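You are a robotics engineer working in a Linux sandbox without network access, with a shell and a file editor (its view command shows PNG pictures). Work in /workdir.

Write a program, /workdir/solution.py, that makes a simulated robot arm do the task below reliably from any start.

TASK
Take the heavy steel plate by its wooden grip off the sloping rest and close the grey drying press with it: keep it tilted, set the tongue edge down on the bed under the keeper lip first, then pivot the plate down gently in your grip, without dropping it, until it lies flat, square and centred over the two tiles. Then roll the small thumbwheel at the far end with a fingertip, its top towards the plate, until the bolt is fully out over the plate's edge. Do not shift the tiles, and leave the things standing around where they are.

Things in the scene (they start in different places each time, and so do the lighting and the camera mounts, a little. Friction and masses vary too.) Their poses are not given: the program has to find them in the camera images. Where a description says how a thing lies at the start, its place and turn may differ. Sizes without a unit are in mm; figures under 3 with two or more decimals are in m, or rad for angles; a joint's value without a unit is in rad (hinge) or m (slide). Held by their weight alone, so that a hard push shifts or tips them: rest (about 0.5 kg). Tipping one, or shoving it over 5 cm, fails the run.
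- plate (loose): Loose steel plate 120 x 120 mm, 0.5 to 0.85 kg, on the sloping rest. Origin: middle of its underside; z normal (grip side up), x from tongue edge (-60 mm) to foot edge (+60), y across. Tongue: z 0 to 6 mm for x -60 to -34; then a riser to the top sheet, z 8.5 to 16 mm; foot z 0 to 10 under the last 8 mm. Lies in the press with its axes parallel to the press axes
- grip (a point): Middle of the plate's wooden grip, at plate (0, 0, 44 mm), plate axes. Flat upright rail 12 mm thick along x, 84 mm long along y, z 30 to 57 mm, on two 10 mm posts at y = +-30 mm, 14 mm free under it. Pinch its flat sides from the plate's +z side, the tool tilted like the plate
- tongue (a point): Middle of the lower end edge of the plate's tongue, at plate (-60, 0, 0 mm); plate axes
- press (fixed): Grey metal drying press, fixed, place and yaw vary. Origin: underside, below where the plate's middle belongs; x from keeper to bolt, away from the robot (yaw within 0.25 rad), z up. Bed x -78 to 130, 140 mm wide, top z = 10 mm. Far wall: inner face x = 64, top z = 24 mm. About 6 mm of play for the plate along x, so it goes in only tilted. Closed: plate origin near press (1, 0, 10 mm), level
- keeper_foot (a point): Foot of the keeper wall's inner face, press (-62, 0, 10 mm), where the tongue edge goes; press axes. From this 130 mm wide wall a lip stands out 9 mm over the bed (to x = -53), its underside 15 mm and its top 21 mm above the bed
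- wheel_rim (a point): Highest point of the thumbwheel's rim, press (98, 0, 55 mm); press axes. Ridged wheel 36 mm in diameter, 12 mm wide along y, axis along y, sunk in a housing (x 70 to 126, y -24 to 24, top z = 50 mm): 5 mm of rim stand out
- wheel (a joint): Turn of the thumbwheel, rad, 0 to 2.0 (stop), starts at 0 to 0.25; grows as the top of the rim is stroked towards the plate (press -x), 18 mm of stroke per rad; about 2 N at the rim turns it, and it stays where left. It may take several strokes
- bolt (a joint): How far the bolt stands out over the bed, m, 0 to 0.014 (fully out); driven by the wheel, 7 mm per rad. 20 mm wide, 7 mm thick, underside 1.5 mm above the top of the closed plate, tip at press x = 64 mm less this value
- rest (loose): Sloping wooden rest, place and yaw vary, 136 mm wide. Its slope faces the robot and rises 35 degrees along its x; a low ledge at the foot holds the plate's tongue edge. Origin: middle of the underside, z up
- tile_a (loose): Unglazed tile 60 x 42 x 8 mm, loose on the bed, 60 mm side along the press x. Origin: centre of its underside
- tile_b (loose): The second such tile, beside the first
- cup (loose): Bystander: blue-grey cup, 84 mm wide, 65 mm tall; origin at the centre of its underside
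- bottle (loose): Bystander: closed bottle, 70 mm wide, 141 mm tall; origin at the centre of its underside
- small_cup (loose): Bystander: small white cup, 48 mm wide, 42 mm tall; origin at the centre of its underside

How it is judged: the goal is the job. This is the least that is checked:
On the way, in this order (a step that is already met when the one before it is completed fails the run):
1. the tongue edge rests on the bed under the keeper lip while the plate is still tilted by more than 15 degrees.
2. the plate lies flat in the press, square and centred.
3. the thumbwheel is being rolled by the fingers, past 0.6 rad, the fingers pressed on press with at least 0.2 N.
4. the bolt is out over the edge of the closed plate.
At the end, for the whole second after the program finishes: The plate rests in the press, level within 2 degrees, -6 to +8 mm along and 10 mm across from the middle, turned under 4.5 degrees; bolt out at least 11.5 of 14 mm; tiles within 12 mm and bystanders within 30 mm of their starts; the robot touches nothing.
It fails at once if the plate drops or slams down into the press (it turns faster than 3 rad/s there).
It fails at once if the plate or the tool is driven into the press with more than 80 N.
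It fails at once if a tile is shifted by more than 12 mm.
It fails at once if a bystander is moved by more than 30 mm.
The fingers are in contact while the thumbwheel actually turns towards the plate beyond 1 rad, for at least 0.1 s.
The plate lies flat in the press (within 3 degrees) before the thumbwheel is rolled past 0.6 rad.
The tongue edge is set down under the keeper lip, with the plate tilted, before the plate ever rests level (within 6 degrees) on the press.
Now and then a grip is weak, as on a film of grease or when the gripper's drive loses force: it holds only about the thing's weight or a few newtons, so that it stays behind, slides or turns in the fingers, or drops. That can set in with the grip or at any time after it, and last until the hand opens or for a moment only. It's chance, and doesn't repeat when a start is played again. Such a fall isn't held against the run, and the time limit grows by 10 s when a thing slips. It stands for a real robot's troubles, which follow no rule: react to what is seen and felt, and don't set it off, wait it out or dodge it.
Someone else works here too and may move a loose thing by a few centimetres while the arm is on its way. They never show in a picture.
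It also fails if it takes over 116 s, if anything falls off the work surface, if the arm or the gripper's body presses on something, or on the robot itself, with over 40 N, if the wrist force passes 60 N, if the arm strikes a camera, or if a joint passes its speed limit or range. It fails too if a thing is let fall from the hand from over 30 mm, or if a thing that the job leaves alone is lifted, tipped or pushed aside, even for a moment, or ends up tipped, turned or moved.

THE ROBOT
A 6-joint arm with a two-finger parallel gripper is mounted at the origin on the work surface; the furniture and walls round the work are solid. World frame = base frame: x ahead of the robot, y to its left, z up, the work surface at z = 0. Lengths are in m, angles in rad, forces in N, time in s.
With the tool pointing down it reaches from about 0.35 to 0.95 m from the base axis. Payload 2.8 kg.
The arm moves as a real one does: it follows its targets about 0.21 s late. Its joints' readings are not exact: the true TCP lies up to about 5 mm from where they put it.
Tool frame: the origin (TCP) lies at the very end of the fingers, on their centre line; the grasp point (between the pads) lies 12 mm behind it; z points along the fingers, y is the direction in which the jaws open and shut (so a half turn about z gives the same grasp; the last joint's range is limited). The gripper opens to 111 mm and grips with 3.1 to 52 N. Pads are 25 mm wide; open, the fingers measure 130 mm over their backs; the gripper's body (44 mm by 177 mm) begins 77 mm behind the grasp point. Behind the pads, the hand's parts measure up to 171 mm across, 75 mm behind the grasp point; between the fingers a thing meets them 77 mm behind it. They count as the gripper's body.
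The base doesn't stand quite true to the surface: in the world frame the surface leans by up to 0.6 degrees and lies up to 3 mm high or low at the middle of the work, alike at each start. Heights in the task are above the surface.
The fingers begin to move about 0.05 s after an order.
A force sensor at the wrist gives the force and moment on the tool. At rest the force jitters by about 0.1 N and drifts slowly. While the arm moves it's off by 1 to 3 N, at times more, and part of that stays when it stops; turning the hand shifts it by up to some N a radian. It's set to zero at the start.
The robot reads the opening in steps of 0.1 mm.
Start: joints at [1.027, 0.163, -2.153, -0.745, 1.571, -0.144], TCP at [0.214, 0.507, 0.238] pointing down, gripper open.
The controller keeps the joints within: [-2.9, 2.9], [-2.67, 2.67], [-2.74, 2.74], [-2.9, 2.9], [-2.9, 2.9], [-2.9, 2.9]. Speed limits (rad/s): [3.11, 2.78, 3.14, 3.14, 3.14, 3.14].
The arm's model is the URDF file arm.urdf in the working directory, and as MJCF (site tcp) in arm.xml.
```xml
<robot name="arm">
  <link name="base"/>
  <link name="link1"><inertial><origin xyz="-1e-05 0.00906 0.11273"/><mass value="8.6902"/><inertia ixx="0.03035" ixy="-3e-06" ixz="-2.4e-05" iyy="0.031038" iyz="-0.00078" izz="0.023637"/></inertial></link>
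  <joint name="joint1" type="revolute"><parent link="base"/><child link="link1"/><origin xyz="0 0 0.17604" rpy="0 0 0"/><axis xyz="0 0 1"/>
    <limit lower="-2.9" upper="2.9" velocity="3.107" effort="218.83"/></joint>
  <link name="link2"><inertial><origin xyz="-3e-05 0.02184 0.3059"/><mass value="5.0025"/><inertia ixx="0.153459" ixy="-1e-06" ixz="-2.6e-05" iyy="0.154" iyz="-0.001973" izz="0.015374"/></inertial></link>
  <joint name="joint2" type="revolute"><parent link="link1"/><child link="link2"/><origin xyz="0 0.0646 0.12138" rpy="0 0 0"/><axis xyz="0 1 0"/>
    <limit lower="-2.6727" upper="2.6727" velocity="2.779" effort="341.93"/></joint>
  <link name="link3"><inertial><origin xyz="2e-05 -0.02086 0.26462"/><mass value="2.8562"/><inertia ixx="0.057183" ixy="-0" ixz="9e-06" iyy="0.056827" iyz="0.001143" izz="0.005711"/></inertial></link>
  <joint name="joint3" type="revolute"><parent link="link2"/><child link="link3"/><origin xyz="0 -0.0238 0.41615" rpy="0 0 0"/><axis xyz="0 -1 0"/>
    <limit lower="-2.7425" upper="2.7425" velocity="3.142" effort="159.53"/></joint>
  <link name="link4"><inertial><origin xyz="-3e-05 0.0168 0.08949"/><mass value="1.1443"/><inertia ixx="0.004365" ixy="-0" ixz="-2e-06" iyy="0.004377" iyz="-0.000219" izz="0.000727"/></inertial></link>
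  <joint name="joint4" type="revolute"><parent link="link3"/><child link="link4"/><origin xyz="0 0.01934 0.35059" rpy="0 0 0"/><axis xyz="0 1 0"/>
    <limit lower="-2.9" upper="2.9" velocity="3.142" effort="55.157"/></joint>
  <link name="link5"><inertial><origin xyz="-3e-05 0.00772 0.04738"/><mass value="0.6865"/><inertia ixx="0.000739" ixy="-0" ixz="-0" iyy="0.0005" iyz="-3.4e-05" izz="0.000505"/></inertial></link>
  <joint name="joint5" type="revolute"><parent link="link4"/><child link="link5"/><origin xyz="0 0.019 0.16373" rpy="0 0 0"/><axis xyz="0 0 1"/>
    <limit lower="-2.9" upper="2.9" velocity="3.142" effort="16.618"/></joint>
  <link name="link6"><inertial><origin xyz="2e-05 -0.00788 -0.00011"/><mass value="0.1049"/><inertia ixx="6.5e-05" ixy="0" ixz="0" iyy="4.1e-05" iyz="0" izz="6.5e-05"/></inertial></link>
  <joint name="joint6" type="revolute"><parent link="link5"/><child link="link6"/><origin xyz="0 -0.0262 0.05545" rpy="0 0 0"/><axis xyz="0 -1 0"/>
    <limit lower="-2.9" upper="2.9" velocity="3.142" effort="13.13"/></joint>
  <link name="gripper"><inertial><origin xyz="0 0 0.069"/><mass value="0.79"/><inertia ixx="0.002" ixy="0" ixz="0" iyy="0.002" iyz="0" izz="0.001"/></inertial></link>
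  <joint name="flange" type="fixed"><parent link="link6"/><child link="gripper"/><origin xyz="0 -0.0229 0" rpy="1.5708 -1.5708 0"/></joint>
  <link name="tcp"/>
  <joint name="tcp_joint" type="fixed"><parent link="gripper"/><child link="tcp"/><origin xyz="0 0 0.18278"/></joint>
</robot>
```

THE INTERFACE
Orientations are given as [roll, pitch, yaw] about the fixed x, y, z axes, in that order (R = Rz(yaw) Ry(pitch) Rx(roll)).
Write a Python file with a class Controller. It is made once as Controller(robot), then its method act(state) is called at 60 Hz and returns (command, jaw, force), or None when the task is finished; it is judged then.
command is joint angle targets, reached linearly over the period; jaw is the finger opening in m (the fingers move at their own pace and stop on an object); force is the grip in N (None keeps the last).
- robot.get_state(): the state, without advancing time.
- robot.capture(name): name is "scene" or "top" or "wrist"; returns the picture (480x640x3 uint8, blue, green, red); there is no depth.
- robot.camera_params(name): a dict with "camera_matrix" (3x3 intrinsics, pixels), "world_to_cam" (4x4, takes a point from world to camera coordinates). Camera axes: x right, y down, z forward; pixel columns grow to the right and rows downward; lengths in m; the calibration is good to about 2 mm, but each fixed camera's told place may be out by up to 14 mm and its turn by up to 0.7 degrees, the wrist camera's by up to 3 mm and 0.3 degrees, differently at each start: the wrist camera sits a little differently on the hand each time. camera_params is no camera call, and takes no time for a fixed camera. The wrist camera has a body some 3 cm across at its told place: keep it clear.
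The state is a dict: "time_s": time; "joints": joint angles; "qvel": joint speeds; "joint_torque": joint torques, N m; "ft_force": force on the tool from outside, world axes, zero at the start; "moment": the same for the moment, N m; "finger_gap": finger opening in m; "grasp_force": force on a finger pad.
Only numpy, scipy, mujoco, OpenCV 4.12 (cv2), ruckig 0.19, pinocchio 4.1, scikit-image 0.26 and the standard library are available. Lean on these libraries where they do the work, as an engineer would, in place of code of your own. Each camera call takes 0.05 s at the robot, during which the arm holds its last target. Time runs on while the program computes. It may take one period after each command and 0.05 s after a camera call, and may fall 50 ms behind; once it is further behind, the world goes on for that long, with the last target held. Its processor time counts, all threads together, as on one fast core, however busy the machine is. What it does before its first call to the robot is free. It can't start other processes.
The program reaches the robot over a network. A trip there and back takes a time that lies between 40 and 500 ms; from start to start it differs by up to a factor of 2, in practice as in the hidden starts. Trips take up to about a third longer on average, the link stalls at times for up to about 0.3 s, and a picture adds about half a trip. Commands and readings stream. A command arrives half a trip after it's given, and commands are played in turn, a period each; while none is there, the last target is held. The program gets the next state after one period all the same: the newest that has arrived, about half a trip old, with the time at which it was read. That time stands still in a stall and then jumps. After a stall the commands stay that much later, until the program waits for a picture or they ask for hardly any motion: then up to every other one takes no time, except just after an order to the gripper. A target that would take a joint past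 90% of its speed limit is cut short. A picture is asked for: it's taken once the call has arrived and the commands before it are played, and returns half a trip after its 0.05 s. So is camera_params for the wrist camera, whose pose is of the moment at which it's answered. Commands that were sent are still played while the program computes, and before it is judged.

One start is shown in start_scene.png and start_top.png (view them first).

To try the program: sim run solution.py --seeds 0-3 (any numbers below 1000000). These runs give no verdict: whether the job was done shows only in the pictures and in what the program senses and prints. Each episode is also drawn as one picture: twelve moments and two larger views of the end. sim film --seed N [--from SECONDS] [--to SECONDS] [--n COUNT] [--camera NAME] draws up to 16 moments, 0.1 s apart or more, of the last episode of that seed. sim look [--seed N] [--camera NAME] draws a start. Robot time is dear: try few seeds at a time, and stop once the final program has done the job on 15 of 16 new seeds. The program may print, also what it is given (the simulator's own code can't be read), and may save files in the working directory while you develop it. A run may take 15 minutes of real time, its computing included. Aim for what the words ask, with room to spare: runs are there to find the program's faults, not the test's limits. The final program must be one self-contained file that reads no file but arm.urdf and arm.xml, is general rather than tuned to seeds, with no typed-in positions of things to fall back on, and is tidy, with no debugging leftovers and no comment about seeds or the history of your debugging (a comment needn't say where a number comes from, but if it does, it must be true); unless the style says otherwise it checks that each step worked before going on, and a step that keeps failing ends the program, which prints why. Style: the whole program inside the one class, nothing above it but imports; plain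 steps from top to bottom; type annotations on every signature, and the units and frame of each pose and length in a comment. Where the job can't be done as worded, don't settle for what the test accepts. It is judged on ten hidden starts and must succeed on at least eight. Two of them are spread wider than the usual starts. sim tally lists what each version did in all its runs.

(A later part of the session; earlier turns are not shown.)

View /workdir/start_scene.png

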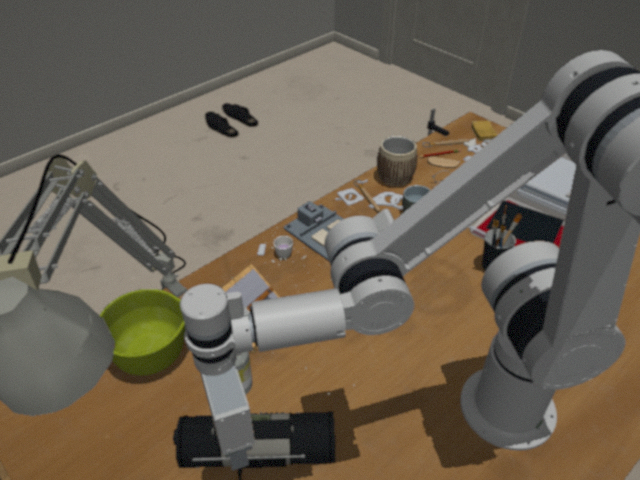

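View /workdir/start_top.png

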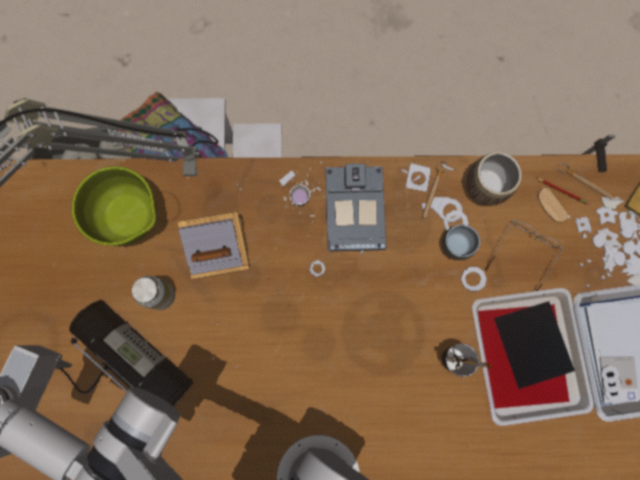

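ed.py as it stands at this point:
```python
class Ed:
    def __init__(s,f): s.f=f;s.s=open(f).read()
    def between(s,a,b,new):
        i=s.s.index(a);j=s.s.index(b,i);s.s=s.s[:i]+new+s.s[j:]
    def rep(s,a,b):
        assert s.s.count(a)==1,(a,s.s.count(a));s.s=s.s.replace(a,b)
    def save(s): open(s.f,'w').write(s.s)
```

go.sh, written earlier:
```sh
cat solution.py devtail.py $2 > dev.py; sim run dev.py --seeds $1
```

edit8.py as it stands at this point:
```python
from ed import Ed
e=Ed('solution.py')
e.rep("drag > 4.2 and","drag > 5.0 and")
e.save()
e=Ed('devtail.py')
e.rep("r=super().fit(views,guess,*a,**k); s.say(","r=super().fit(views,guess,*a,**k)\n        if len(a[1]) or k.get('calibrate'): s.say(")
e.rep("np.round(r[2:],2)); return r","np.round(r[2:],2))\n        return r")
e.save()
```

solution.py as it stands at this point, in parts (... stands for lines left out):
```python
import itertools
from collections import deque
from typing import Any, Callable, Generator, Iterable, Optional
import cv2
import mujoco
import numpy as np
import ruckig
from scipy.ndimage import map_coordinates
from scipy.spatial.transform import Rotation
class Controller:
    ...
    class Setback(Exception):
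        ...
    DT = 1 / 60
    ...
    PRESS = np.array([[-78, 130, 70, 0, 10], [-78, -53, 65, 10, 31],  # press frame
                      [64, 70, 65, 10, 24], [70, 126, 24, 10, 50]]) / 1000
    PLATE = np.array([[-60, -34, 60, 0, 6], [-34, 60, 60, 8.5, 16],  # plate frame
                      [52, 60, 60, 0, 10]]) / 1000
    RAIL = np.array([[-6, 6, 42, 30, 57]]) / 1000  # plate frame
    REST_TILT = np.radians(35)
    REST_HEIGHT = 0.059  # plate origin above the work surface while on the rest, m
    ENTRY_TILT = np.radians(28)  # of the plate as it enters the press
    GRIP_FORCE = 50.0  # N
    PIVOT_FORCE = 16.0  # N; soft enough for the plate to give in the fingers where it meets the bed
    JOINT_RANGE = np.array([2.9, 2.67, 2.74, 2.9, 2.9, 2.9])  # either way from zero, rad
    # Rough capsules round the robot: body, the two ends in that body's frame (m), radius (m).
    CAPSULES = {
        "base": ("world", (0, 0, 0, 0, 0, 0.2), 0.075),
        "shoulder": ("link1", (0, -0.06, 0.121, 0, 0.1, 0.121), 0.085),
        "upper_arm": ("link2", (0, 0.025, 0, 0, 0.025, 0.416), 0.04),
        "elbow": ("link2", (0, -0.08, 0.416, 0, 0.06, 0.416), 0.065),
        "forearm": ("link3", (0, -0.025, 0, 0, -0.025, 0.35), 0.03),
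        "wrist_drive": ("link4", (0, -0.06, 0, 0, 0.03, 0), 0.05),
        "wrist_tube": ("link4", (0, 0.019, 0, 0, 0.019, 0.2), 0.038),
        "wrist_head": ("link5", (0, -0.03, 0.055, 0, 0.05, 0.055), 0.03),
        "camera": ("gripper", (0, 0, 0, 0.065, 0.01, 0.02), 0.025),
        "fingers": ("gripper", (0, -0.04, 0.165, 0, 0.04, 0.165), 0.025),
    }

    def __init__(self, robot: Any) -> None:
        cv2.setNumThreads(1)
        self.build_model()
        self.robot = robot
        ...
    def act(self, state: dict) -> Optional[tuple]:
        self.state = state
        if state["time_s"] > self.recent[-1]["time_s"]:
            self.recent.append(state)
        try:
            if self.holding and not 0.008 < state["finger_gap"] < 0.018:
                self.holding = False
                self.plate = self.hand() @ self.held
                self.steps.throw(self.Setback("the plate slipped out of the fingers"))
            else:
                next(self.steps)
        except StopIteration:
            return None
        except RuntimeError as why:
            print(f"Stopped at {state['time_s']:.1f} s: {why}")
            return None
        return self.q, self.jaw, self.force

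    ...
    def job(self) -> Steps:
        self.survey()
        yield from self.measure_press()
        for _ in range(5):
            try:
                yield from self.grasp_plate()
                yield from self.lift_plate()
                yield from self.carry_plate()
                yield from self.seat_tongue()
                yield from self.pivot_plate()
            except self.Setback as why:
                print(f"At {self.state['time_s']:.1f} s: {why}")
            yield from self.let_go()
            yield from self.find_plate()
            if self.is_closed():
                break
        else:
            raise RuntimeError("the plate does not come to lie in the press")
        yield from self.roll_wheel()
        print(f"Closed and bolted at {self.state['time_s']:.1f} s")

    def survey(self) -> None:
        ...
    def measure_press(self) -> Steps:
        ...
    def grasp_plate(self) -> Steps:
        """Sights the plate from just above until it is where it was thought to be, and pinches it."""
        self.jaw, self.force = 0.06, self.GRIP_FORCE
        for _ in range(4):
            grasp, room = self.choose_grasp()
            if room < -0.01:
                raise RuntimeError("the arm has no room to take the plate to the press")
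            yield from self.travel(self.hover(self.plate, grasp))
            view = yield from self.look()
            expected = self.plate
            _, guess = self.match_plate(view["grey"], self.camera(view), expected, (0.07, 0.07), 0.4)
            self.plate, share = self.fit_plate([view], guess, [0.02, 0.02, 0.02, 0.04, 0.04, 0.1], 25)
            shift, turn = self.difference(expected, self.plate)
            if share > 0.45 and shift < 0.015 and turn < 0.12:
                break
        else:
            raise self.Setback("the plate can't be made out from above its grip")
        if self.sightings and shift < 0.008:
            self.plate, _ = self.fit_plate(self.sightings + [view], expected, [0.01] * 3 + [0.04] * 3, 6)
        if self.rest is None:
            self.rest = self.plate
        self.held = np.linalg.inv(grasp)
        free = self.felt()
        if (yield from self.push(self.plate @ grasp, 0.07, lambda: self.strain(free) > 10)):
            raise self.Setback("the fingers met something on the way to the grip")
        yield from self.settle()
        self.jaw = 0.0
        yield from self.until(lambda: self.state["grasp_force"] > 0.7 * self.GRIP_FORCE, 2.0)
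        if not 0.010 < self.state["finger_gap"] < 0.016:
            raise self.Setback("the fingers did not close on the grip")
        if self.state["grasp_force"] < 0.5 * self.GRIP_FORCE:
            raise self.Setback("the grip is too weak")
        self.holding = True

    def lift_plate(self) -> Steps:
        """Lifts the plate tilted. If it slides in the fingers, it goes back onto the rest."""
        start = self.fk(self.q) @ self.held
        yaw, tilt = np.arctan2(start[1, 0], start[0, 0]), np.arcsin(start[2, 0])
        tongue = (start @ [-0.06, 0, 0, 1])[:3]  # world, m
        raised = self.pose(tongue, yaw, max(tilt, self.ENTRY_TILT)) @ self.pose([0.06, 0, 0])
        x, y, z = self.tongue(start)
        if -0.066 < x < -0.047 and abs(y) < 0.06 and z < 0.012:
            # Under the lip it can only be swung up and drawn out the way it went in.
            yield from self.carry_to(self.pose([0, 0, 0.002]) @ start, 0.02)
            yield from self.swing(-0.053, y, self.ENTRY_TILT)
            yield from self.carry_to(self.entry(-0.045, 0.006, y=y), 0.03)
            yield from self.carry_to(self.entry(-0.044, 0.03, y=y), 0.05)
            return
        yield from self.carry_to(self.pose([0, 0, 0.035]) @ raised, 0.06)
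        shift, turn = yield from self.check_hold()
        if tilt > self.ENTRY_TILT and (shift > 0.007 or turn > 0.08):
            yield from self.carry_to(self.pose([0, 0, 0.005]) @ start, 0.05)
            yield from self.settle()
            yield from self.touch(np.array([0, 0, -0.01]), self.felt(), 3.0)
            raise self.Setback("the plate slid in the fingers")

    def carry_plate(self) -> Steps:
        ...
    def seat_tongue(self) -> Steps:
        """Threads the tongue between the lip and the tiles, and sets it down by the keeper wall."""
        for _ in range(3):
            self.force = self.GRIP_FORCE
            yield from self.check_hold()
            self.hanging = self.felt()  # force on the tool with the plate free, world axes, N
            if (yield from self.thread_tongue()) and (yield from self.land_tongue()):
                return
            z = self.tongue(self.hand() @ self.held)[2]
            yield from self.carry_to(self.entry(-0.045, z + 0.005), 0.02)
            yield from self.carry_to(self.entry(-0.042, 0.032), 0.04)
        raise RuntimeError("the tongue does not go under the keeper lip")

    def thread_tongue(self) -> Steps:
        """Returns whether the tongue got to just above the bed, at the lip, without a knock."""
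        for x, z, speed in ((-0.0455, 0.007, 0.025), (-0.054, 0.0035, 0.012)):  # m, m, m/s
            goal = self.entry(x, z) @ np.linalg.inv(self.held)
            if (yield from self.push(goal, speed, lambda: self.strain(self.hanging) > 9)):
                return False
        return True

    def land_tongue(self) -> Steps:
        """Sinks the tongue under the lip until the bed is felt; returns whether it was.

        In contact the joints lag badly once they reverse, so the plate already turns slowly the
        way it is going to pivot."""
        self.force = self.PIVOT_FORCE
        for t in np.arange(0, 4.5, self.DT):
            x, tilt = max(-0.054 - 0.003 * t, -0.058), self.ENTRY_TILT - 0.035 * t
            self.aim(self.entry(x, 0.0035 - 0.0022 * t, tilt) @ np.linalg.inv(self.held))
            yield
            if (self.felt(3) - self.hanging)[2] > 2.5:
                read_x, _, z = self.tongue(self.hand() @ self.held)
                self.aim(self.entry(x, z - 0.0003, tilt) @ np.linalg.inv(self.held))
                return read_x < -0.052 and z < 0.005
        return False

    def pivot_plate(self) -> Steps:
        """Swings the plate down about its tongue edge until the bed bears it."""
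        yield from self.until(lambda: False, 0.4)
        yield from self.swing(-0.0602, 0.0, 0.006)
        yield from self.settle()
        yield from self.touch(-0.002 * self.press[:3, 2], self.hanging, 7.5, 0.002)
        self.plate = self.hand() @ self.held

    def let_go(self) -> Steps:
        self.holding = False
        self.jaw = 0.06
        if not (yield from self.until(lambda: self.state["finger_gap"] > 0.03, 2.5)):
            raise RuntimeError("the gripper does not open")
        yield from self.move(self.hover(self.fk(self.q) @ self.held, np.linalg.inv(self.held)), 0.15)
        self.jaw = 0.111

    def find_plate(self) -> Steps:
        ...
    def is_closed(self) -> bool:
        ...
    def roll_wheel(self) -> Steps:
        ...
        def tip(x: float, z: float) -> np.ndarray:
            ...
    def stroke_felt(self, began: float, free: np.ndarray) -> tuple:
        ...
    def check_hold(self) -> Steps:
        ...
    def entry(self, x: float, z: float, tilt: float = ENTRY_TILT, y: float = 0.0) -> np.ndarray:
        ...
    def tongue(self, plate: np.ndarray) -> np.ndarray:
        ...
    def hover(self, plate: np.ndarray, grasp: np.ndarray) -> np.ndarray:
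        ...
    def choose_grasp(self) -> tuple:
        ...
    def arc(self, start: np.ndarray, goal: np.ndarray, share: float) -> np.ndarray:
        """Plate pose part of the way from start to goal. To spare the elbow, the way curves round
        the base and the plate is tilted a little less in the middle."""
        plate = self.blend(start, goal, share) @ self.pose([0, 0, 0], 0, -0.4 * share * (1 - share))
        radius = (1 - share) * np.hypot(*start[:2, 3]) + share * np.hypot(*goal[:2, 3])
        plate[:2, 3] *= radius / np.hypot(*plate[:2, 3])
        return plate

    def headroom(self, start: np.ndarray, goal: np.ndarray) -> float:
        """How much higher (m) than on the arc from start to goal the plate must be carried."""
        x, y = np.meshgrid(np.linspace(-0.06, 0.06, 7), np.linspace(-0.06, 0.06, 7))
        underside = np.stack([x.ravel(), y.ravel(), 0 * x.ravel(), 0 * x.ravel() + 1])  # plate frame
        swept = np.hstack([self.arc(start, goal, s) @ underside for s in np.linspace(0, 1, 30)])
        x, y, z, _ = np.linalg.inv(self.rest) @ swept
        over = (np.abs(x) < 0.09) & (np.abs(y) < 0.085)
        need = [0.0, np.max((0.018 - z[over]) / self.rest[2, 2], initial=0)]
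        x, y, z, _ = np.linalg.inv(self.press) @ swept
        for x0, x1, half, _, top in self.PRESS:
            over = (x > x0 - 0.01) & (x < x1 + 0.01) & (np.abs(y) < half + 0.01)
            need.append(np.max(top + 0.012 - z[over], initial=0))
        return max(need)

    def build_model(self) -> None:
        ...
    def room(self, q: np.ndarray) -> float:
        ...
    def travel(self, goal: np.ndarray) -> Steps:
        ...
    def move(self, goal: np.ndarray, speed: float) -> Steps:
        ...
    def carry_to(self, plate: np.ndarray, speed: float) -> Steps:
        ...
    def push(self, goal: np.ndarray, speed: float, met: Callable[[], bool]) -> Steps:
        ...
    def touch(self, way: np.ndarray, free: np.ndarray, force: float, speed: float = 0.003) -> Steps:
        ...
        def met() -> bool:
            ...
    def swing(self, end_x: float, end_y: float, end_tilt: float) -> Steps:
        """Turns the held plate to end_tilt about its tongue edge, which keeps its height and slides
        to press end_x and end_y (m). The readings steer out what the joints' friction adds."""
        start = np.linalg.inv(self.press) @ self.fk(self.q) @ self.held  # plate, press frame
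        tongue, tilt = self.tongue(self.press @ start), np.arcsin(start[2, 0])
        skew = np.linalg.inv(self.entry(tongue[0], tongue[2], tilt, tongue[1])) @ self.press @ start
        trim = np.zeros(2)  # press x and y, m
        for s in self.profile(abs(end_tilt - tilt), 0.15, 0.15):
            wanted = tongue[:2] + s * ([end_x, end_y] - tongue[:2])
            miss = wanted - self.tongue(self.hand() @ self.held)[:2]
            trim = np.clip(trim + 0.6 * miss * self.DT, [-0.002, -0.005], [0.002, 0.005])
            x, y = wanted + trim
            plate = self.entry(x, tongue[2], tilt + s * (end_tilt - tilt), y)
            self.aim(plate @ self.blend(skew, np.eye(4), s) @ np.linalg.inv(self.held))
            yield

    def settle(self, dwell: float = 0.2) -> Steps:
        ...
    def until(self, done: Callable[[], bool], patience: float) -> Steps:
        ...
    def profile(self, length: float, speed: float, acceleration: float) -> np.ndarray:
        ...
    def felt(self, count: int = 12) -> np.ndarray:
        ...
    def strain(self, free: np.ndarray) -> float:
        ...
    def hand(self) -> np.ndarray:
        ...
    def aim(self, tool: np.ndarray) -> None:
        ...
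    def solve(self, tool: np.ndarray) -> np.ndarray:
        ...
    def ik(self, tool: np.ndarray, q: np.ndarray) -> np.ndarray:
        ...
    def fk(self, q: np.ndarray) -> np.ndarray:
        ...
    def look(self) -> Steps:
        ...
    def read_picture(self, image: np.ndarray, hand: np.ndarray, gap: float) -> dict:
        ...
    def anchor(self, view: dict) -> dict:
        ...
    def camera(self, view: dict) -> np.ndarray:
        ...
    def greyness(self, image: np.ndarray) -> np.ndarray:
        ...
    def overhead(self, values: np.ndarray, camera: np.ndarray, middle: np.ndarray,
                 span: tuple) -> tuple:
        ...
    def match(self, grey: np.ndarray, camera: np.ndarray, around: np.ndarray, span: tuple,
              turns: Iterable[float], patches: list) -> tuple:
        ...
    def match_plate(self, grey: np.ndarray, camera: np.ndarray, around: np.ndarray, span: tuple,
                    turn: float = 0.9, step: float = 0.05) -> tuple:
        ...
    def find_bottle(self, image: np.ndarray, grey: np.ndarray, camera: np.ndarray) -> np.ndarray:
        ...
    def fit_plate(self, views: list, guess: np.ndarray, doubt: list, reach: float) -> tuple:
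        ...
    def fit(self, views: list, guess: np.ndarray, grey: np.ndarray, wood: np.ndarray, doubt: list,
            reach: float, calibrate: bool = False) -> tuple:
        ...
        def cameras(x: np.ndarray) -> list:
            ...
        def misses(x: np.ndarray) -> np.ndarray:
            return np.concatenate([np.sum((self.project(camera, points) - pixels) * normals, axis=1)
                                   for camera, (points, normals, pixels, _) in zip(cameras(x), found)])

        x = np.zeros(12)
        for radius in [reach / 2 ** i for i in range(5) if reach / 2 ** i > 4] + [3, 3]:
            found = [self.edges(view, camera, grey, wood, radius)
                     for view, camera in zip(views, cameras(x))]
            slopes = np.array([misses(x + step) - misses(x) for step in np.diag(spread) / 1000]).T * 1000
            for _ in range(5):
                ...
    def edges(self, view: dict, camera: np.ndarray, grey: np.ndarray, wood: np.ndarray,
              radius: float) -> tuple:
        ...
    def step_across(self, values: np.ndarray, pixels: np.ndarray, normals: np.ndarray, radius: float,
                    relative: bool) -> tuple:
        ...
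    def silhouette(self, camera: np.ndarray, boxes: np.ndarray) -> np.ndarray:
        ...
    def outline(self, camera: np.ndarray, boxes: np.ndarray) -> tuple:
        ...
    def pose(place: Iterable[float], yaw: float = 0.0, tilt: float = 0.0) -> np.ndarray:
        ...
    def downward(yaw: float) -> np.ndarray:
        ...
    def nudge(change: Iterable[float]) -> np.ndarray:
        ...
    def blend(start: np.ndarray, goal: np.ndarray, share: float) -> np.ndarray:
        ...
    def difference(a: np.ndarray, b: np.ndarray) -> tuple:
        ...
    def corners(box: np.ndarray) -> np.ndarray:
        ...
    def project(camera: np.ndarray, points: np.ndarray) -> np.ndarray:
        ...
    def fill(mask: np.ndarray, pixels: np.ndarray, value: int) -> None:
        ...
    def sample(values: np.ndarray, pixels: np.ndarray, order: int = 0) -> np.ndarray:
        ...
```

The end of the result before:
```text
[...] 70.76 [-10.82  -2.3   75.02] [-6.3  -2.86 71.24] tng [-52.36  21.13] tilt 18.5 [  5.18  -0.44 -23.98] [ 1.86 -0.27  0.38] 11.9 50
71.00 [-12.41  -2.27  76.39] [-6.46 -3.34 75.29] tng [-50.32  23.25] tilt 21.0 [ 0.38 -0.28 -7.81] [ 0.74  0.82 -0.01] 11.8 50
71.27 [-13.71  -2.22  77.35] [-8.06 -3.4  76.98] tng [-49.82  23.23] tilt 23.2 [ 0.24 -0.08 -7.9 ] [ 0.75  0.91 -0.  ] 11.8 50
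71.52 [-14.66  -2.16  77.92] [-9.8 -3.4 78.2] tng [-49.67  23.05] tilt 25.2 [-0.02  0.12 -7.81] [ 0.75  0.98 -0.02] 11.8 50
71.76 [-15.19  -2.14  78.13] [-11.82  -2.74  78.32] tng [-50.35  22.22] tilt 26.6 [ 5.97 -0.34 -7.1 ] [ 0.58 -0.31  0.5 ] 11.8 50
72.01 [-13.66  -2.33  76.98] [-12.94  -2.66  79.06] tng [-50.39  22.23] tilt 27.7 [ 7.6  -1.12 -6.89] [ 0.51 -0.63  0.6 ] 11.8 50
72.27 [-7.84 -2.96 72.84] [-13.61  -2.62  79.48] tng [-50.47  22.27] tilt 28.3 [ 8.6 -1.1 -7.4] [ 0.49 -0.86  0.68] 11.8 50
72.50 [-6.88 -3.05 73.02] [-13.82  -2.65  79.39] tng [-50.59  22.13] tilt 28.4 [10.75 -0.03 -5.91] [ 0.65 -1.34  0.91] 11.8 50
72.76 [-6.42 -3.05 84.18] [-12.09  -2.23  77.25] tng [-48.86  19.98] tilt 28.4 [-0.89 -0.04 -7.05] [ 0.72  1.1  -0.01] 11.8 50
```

```bash
cd /workdir; cat > edit9.py <<'E'
from ed import Ed
e=Ed('solution.py')
e.rep('''                self.plate = self.hand() @ self.held
                self.steps.throw(''','''                self.plate = self.hand() @ self.held
                tool = self.fk(self.q)  # the empty fingers must not sink onto the fallen plate
                tool[2, 3] = max(tool[2, 3], self.hand()[2, 3] + 0.005)
                self.aim(tool)
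                self.steps.throw(''')
e.rep('''        for _ in range(5):
            try:''','''        while self.state["time_s"] < self.LAST_TRY:
            try:''')
e.rep('''    JOINT_RANGE =''','''    LAST_TRY = 82.0  # s; a try begun later would leave no time for the wheel
    JOINT_RANGE =''')
e.rep("PIVOT_FORCE = 16.0  # N; soft enough for the plate to give in the fingers where it meets the bed","SOFT_FORCE = 16.0  # N; lets the plate give in the fingers where it meets the press")
e.s=e.s.replace("PIVOT_FORCE","SOFT_FORCE")
e.rep("        self.jaw, self.force = 0.06, self.GRIP_FORCE\n","        self.jaw = 0.07\n")
e.rep('''        self.jaw = 0.0
        yield from self.until(lambda: self.state["grasp_force"] > 0.7 * self.GRIP_FORCE, 2.0)''','''        on_rest = self.plate[2, 0] > np.sin(self.ENTRY_TILT)
        self.jaw, self.force = 0.0, self.GRIP_FORCE if on_rest else self.SOFT_FORCE
        yield from self.until(lambda: self.state["grasp_force"] > 0.7 * self.force, 2.5)''')
e.rep('''< 0.5 * self.GRIP_FORCE:''','''< 0.5 * self.force:''')
e.rep('''        if not 0.010 < self.state["finger_gap"] < 0.016:''','''        if not 0.010 < self.state["finger_gap"] < 0.017:''')
e.rep('''            yield from self.carry_to(self.entry(-0.044, 0.03, y=y), 0.05)
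''','''            self.force = self.GRIP_FORCE
            yield from self.carry_to(self.entry(-0.044, 0.03, y=y), 0.05)
''')
e.rep('''        shift, turn = yield from self.check_hold()
''','''        self.force = self.GRIP_FORCE
        shift, turn = yield from self.check_hold()
''')
e.rep('''        trim = np.zeros(2)  # press x and y, m
        for s in self.profile(abs(end_tilt - tilt), 0.15, 0.15):
''','''        trim, before = np.zeros(2), self.felt()  # press x and y, m; world axes, N
        for s in self.profile(abs(end_tilt - tilt), 0.15, 0.15):
            if self.strain(before) > 25:
                self.aim(self.hand())
                self.plate = self.hand() @ self.held
                raise self.Setback("something keeps the plate from turning")
''')
e.rep("((-0.0455, 0.007, 0.025), ","((-0.0455, 0.007, 0.02), ")
e.rep('''0.025),
    }''','''0.025),
    }''')
e.rep("(0, -0.04, 0.165, 0, 0.04, 0.165), 0.025)","(0, -0.035, 0.165, 0, 0.035, 0.165), 0.022)")
e.save()
e=Ed('devtail.py')
e.rep("    def headroom(s","""    def match_plate(s,g,c,around,span,*a):
        r=super().match_plate(g,c,around,span,*a)
        if span[0]<.1: s.say('  match %.2f moved'%r[0],(r[1]-around)[:2,3]*1e3)
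        return r
    def headroom(s""")
e.save()
E
python edit9.py; sh go.sh 200-207 | grep -v -e drawn -e survey -e grasp_plate -e 'touch True' -e '0.0   lean'
```

```text
seed 200: ran (64.55 s)
  peaks (forces smoothed over 0.04 s; joint_speed as a share of its limit): {'wrist_N': 27.46, 'joint_speed': 0.69}
  printed:
    9.2   fit#1 [ 1.7 -0.3 -0.2] vs guess [ 0.  -0.4  0.1 -0.  -0.1  0. ] [0.94]
    9.2   lean 10 side 1 room 32
    12.6   match 0.64 moved [ 0. -4.]
    12.6   fit#2 [ 62.  -35.3   1.1] vs guess [ 0.4  0.3  3.4 -1.6 -0.3 -0. ] [0.94]
    tag 474_-152
    18.4   fit#3 [ 95.5 -35.2   0.4] vs guess [-0.1  0.5 -1.7  0.1  0.   0.4] [0.79]
    18.4   headroom 0.0
    22.4   fit#4 [ 72.2 -28.3  -1.5] vs guess [ 0.5 -0.2  0.4  0.2 -0.  -1.2] [0.89]
    27.2 land_tongue -> True F [ 0.85 -0.13 -5.78] gap 11.9 g 16 tongue [-58.92   0.6    0.3 ] tilt 24.9
    33.3 pivot_plate -> None F [-1.26  0.61 -3.53] gap 11.9 g 16 tongue [-59.78  -0.45  -0.29] tilt 0.5
    40.3   fit#6 [11.9  0.1  1.1] vs guess [ 0.5  0.8 -0.   0.1  0.8  1.3] [0.89]
    40.3 CLOSED [ 0.7  0.3 10.2  0.1  0.3  1.3] grip [ 1.06 -0.99 67.19]
    49.0   stroke 20.4 mm drag 2.3
    54.8   stroke 17.6 mm drag 4.8
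    60.3   stroke 16.9 mm drag 6.8
    Closed and bolted at 62.7 s
seed 201: ran (61.39 s)
  peaks (forces smoothed over 0.04 s; joint_speed as a share of its limit): {'wrist_N': 27.26, 'joint_speed': 0.7}
  printed:
    7.8   fit#1 [ 1.5 -0.3  0.1] vs guess [-1.4  1.4 -0.1  0.  -0.2 -0. ] [0.9]
    7.8   lean 0 side -1 room 68
    10.9   match 0.60 moved [ 0. -4.]
    10.9   fit#2 [ 61.2 -34.9   0.1] vs guess [-0.5  0.2  3.   0.7  0.1  0.6] [0.86]
    tag 558_-180
    16.0   fit#3 [ 95.6 -35.    0.4] vs guess [ 0.1 -0.7 -0.7 -0.2 -0.1  0.3] [0.92]
    16.0   headroom 0.051
    22.3   fit#4 [ 71.  -28.4  -0.2] vs guess [ 0.2  0.7 -1.1 -0.  -0.1 -0.4] [0.92]
    26.6 land_tongue -> True F [ 1.12 -1.25 -4.44] gap 11.9 g 16 tongue [-58.39   0.08   0.55] tilt 25.2
    32.5 pivot_plate -> None F [ 0.12 -0.63 -2.79] gap 11.9 g 16 tongue [-58.4   -0.79  -0.18] tilt 0.4
    38.5   fit#6 [10.7 -0.7 -0.5] vs guess [ 1.3 -0.4 -1.1 -0.1  0.  -0.5] [0.85]
    38.5 CLOSED [ 2.9 -1.2  9.1 -0.1 -0.4 -0.6] grip [ 2.52 -0.65 66.14]
    46.7   stroke 20.5 mm drag 2.0
    52.1   stroke 17.0 mm drag 2.2
    57.5   stroke 16.8 mm drag 7.2
    Closed and bolted at 59.8 s
seed 202: ran (61.8 s)
  peaks (forces smoothed over 0.04 s; joint_speed as a share of its limit): {'wrist_N': 27.02, 'joint_speed': 0.7}
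  printed:
    8.2   fit#1 [ 1.7 -0.2 -0. ] vs guess [-0.4  3.3 -0.1 -0.  -0.1 -0.1] [0.87]
    8.2   lean -20 side -1 room 43
    11.3   match 0.56 moved [ 4. -8.]
    11.3   fit#2 [ 59.7 -35.1  -0.2] vs guess [-0.7  2.5  1.3  1.  -0.1  0.5] [0.82]
    tag 562_-144
    16.9   fit#3 [ 94.9 -35.1   0.4] vs guess [-0.  -0.8  0.4  0.   0.   0.4] [0.96]
    16.9   headroom 0.052
    22.6   fit#4 [ 71.4 -28.2   0. ] vs guess [ 0.2 -0.2 -0.8  0.  -0.   0.1] [0.94]
    27.2 land_tongue -> True F [ 0.46 -0.9  -6.68] gap 11.9 g 16 tongue [-58.23   0.12   0.15] tilt 24.8
    32.1 pivot_plate -> None F [-0.81 -0.43 -1.28] gap 11.9 g 16 tongue [-60.56  -0.17   0.08] tilt 0.4
    38.8   fit#6 [10.9 -0.9 -0.7] vs guess [ 1.4  1.  -1.3 -0.1 -0.4 -0.6] [0.78]
    38.8 CLOSED [ 0.9  0.9  9.2 -0.1 -0.8 -0.7] grip [ 0.11  1.51 66.22]
    47.1   stroke 19.6 mm drag 2.3
    52.4   stroke 16.5 mm drag 2.0
    57.7   stroke 16.2 mm drag 6.5
    Closed and bolted at 60.1 s
seed 203: ran (59.02 s)
  peaks (forces smoothed over 0.04 s; joint_speed as a share of its limit): {'wrist_N': 26.6, 'joint_speed': 0.69}
  printed:
    7.9   fit#1 [-0.7 -0.3  0.3] vs guess [-1.3  1.3  0.2  0.1 -0.2  0.1] [0.9]
    7.9   lean -20 side -1 room 54
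    11.0   match 0.47 moved [-24.   4.]
    11.0   fit#2 [ 59.8 -36.5  -0.8] vs guess [ 3.3  0.8 -1.3  1.4 -1.5  0.3] [0.92]
    11.0   lean -10 side -1 room 39
    13.2   match 0.44 moved [0. 0.]
    13.2   fit#3 [ 59.  -35.6  -1. ] vs guess [-0.1  0.1 -0.9  2.2  0.9  1.4] [0.9]
    tag 542_-68
    18.7   fit#4 [ 92.6 -35.5   1.1] vs guess [-0.8 -0.7 -1.1 -0.   0.   1.1] [0.94]
    18.7   headroom 0.062
    24.9   fit#5 [ 69.2 -28.3   0.5] vs guess [ 0.2 -0.1 -0.5  0.  -0.   0.2] [0.89]
    29.4 land_tongue -> True F [ 1.86  1.1  -5.14] gap 11.9 g 16 tongue [-58.56   0.16   0.1 ] tilt 24.7
    35.4 pivot_plate -> None F [ 0.74  1.66 -3.8 ] gap 11.9 g 16 tongue [-60.1   -0.27  -0.35] tilt 0.4
    41.8   fit#7 [10.  -0.8 -0.6] vs guess [ 2.3  0.1  0.6  0.1 -0.1 -0.9] [0.91]
    41.8 CLOSED [ 2.2 -0.2 10.7  0.1 -0.5 -0.9] grip [ 1.66  0.75 67.68]
    49.6   stroke 20.9 mm drag 2.1
    54.9   stroke 17.7 mm drag 6.4
    Closed and bolted at 57.3 s
seed 204: stopped at 15.92 s: the force at the wrist passed 60 N (15.92 s)
  peaks (forces smoothed over 0.04 s; joint_speed as a share of its limit): {'wrist_N': 67.06, 'joint_speed': 0.7}
  printed:
    8.6   fit#1 [ 1.6 -0.2  0.1] vs guess [-0.3  1.8 -0.   0.  -0.1 -0. ] [0.95]
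    8.6   lean -27 side -1 room 44
    12.0   match 0.18 moved [-32. -16.]
    12.0   fit#2 [ 59.4 -35.4   4. ] vs guess [ 2.6 -0.3 -1.4 -5.5 -0.6  0.1] [0.27]
    12.0   lean -52 side -1 room 45
    tag 610_-91
    14.7   match 0.14 moved [12.  8.]
    14.7   fit#3 [ 57.1 -34.5   9.9] vs guess [-11.   -8.2   5.5  -8.3  -0.1   0.2] [0.11]
    14.7   lean 33 side -1 room 60
seed 205: ran (67.06 s)
  peaks (forces smoothed over 0.04 s; joint_speed as a share of its limit): {'wrist_N': 26.3, 'joint_speed': 0.7}
  printed:
    9.0   fit#1 [ 4.4 -0.2  0.1] vs guess [-0.1 -1.2  0.1 -0.  -0.1  0. ] [0.86]
    9.0   lean -10 side -1 room 41
    12.5   match 0.59 moved [ 0. -4.]
    12.5   fit#2 [ 62.8 -35.1   0.1] vs guess [-0.7  1.3  5.   1.1 -0.1  0.9] [0.87]
    tag 554_-200
    18.4   fit#3 [ 96.8 -35.1  -0.5] vs guess [ 0.1 -1.1 -1.2 -0.1 -0.  -0.5] [0.91]
    18.4   headroom 0.034
    24.1   fit#4 [ 75.2 -28.2   0.7] vs guess [ 0.1 -0.1  0.6 -0.1 -0.   0.5] [0.85]
    28.6 land_tongue -> True F [-0.59  0.24 -6.29] gap 11.9 g 16 tongue [-58.5    0.27   0.39] tilt 25.1
    34.7 pivot_plate -> None F [-1.21  0.71 -3.63] gap 11.9 g 16 tongue [-60.32  -0.28  -0.04] tilt 0.4
    41.8   fit#6 [14.  -0.3 -0.5] vs guess [ 1.2 -0.2 -0.8 -0.1  0.3 -0.7] [0.9]
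    41.8 CLOSED [ 0.9 -0.5  9.6 -0.1 -0.1 -0.7] grip [ 0.85  0.17 66.6 ]
    51.3   stroke 19.1 mm drag 2.5
    56.8   stroke 16.2 mm drag 2.0
    62.6   stroke 16.8 mm drag 7.0
    Closed and bolted at 65.2 s
seed 206: ran (59.44 s)
  peaks (forces smoothed over 0.04 s; joint_speed as a share of its limit): {'wrist_N': 26.48, 'joint_speed': 0.7}
  printed:
    7.3   fit#1 [ 1.8 -0.2  0.1] vs guess [-1.1 -0.1  0.1  0.  -0.1  0.1] [0.94]
    7.3   lean 20 side 1 room 34
    10.5   match 0.53 moved [4. 0.]
    10.5   fit#2 [ 61.9 -34.9  -0.3] vs guess [-1.2 -3.1  4.3  0.6  0.1  0.2] [0.9]
    tag 506_-52
    15.5   fit#3 [ 96.  -35.    0.7] vs guess [ 0.1 -0.4 -1.1  0.  -0.   0.7] [0.9]
    15.5   headroom 0.044
    20.8   fit#4 [ 71.5 -28.3   0.5] vs guess [ 0.1  0.2 -0.8  0.  -0.   0.3] [0.92]
    25.3 land_tongue -> True F [ 0.61  0.14 -3.87] gap 11.9 g 16 tongue [-58.96   0.42   0.15] tilt 24.8
    31.0 pivot_plate -> None F [-0.81  0.39 -0.49] gap 11.9 g 16 tongue [-60.15  -0.17  -0.19] tilt 0.4
    36.9   fit#6 [12.2 -0.5  0.7] vs guess [1.4 0.4 0.1 0.3 0.1 0.6] [0.88]
    36.9 CLOSED [ 1.2  0.3 10.3  0.3 -0.3  0.6] grip [ 0.99 -0.32 67.35]
    45.0   stroke 20.4 mm drag 2.1
    50.5   stroke 17.5 mm drag 2.1
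    55.5   stroke 17.2 mm drag 6.9
    Closed and bolted at 57.8 s
seed 207: ran (54.8 s)
  peaks (forces smoothed over 0.04 s; joint_speed as a share of its limit): {'wrist_N': 25.57, 'joint_speed': 0.7}
  printed:
    7.7   fit#1 [ 3.  -0.3  0.1] vs guess [ 0.9 -1.6  0.1 -0.  -0.2  0. ] [0.95]
    7.7   lean -10 side -1 room 39
    10.6   match 0.50 moved [-4. -0.]
    10.6   fit#2 [ 63.4 -35.1  -0.2] vs guess [-0.3 -0.3  5.6 -1.2 -0.1 -1. ] [0.8]
    tag 506_63
    15.9   fit#3 [ 97.7 -35.1  -0.5] vs guess [-0.5  0.5 -0.4  0.1 -0.  -0.5] [0.68]
    15.9   headroom 0.016
    20.2   fit#4 [ 72.6 -28.3   0.2] vs guess [ 0.4 -0.4 -0.8 -0.  -0.1  0.1] [0.8]
    25.1 land_tongue -> True F [-1.78  0.58 -5.84] gap 11.9 g 16 tongue [-59.12  -0.35  -0.55] tilt 24.2
    29.7 pivot_plate -> None F [-2.09  1.37 -1.4 ] gap 11.9 g 16 tongue [-60.69  -0.59  -0.75] tilt 0.5
    36.2   fit#6 [12.9 -0.8 -0.4] vs guess [ 1.2  0.6  0.2 -0.3 -0.  -0.5] [0.93]
    36.2 CLOSED [ 0.5  0.   9.9 -0.3 -0.5 -0.6] grip [ 0.04  0.57 66.89]
    45.4   stroke 20.2 mm drag 2.2
    50.7   stroke 17.7 mm drag 7.1
    Closed and bolted at 53.1 s
8 run
```

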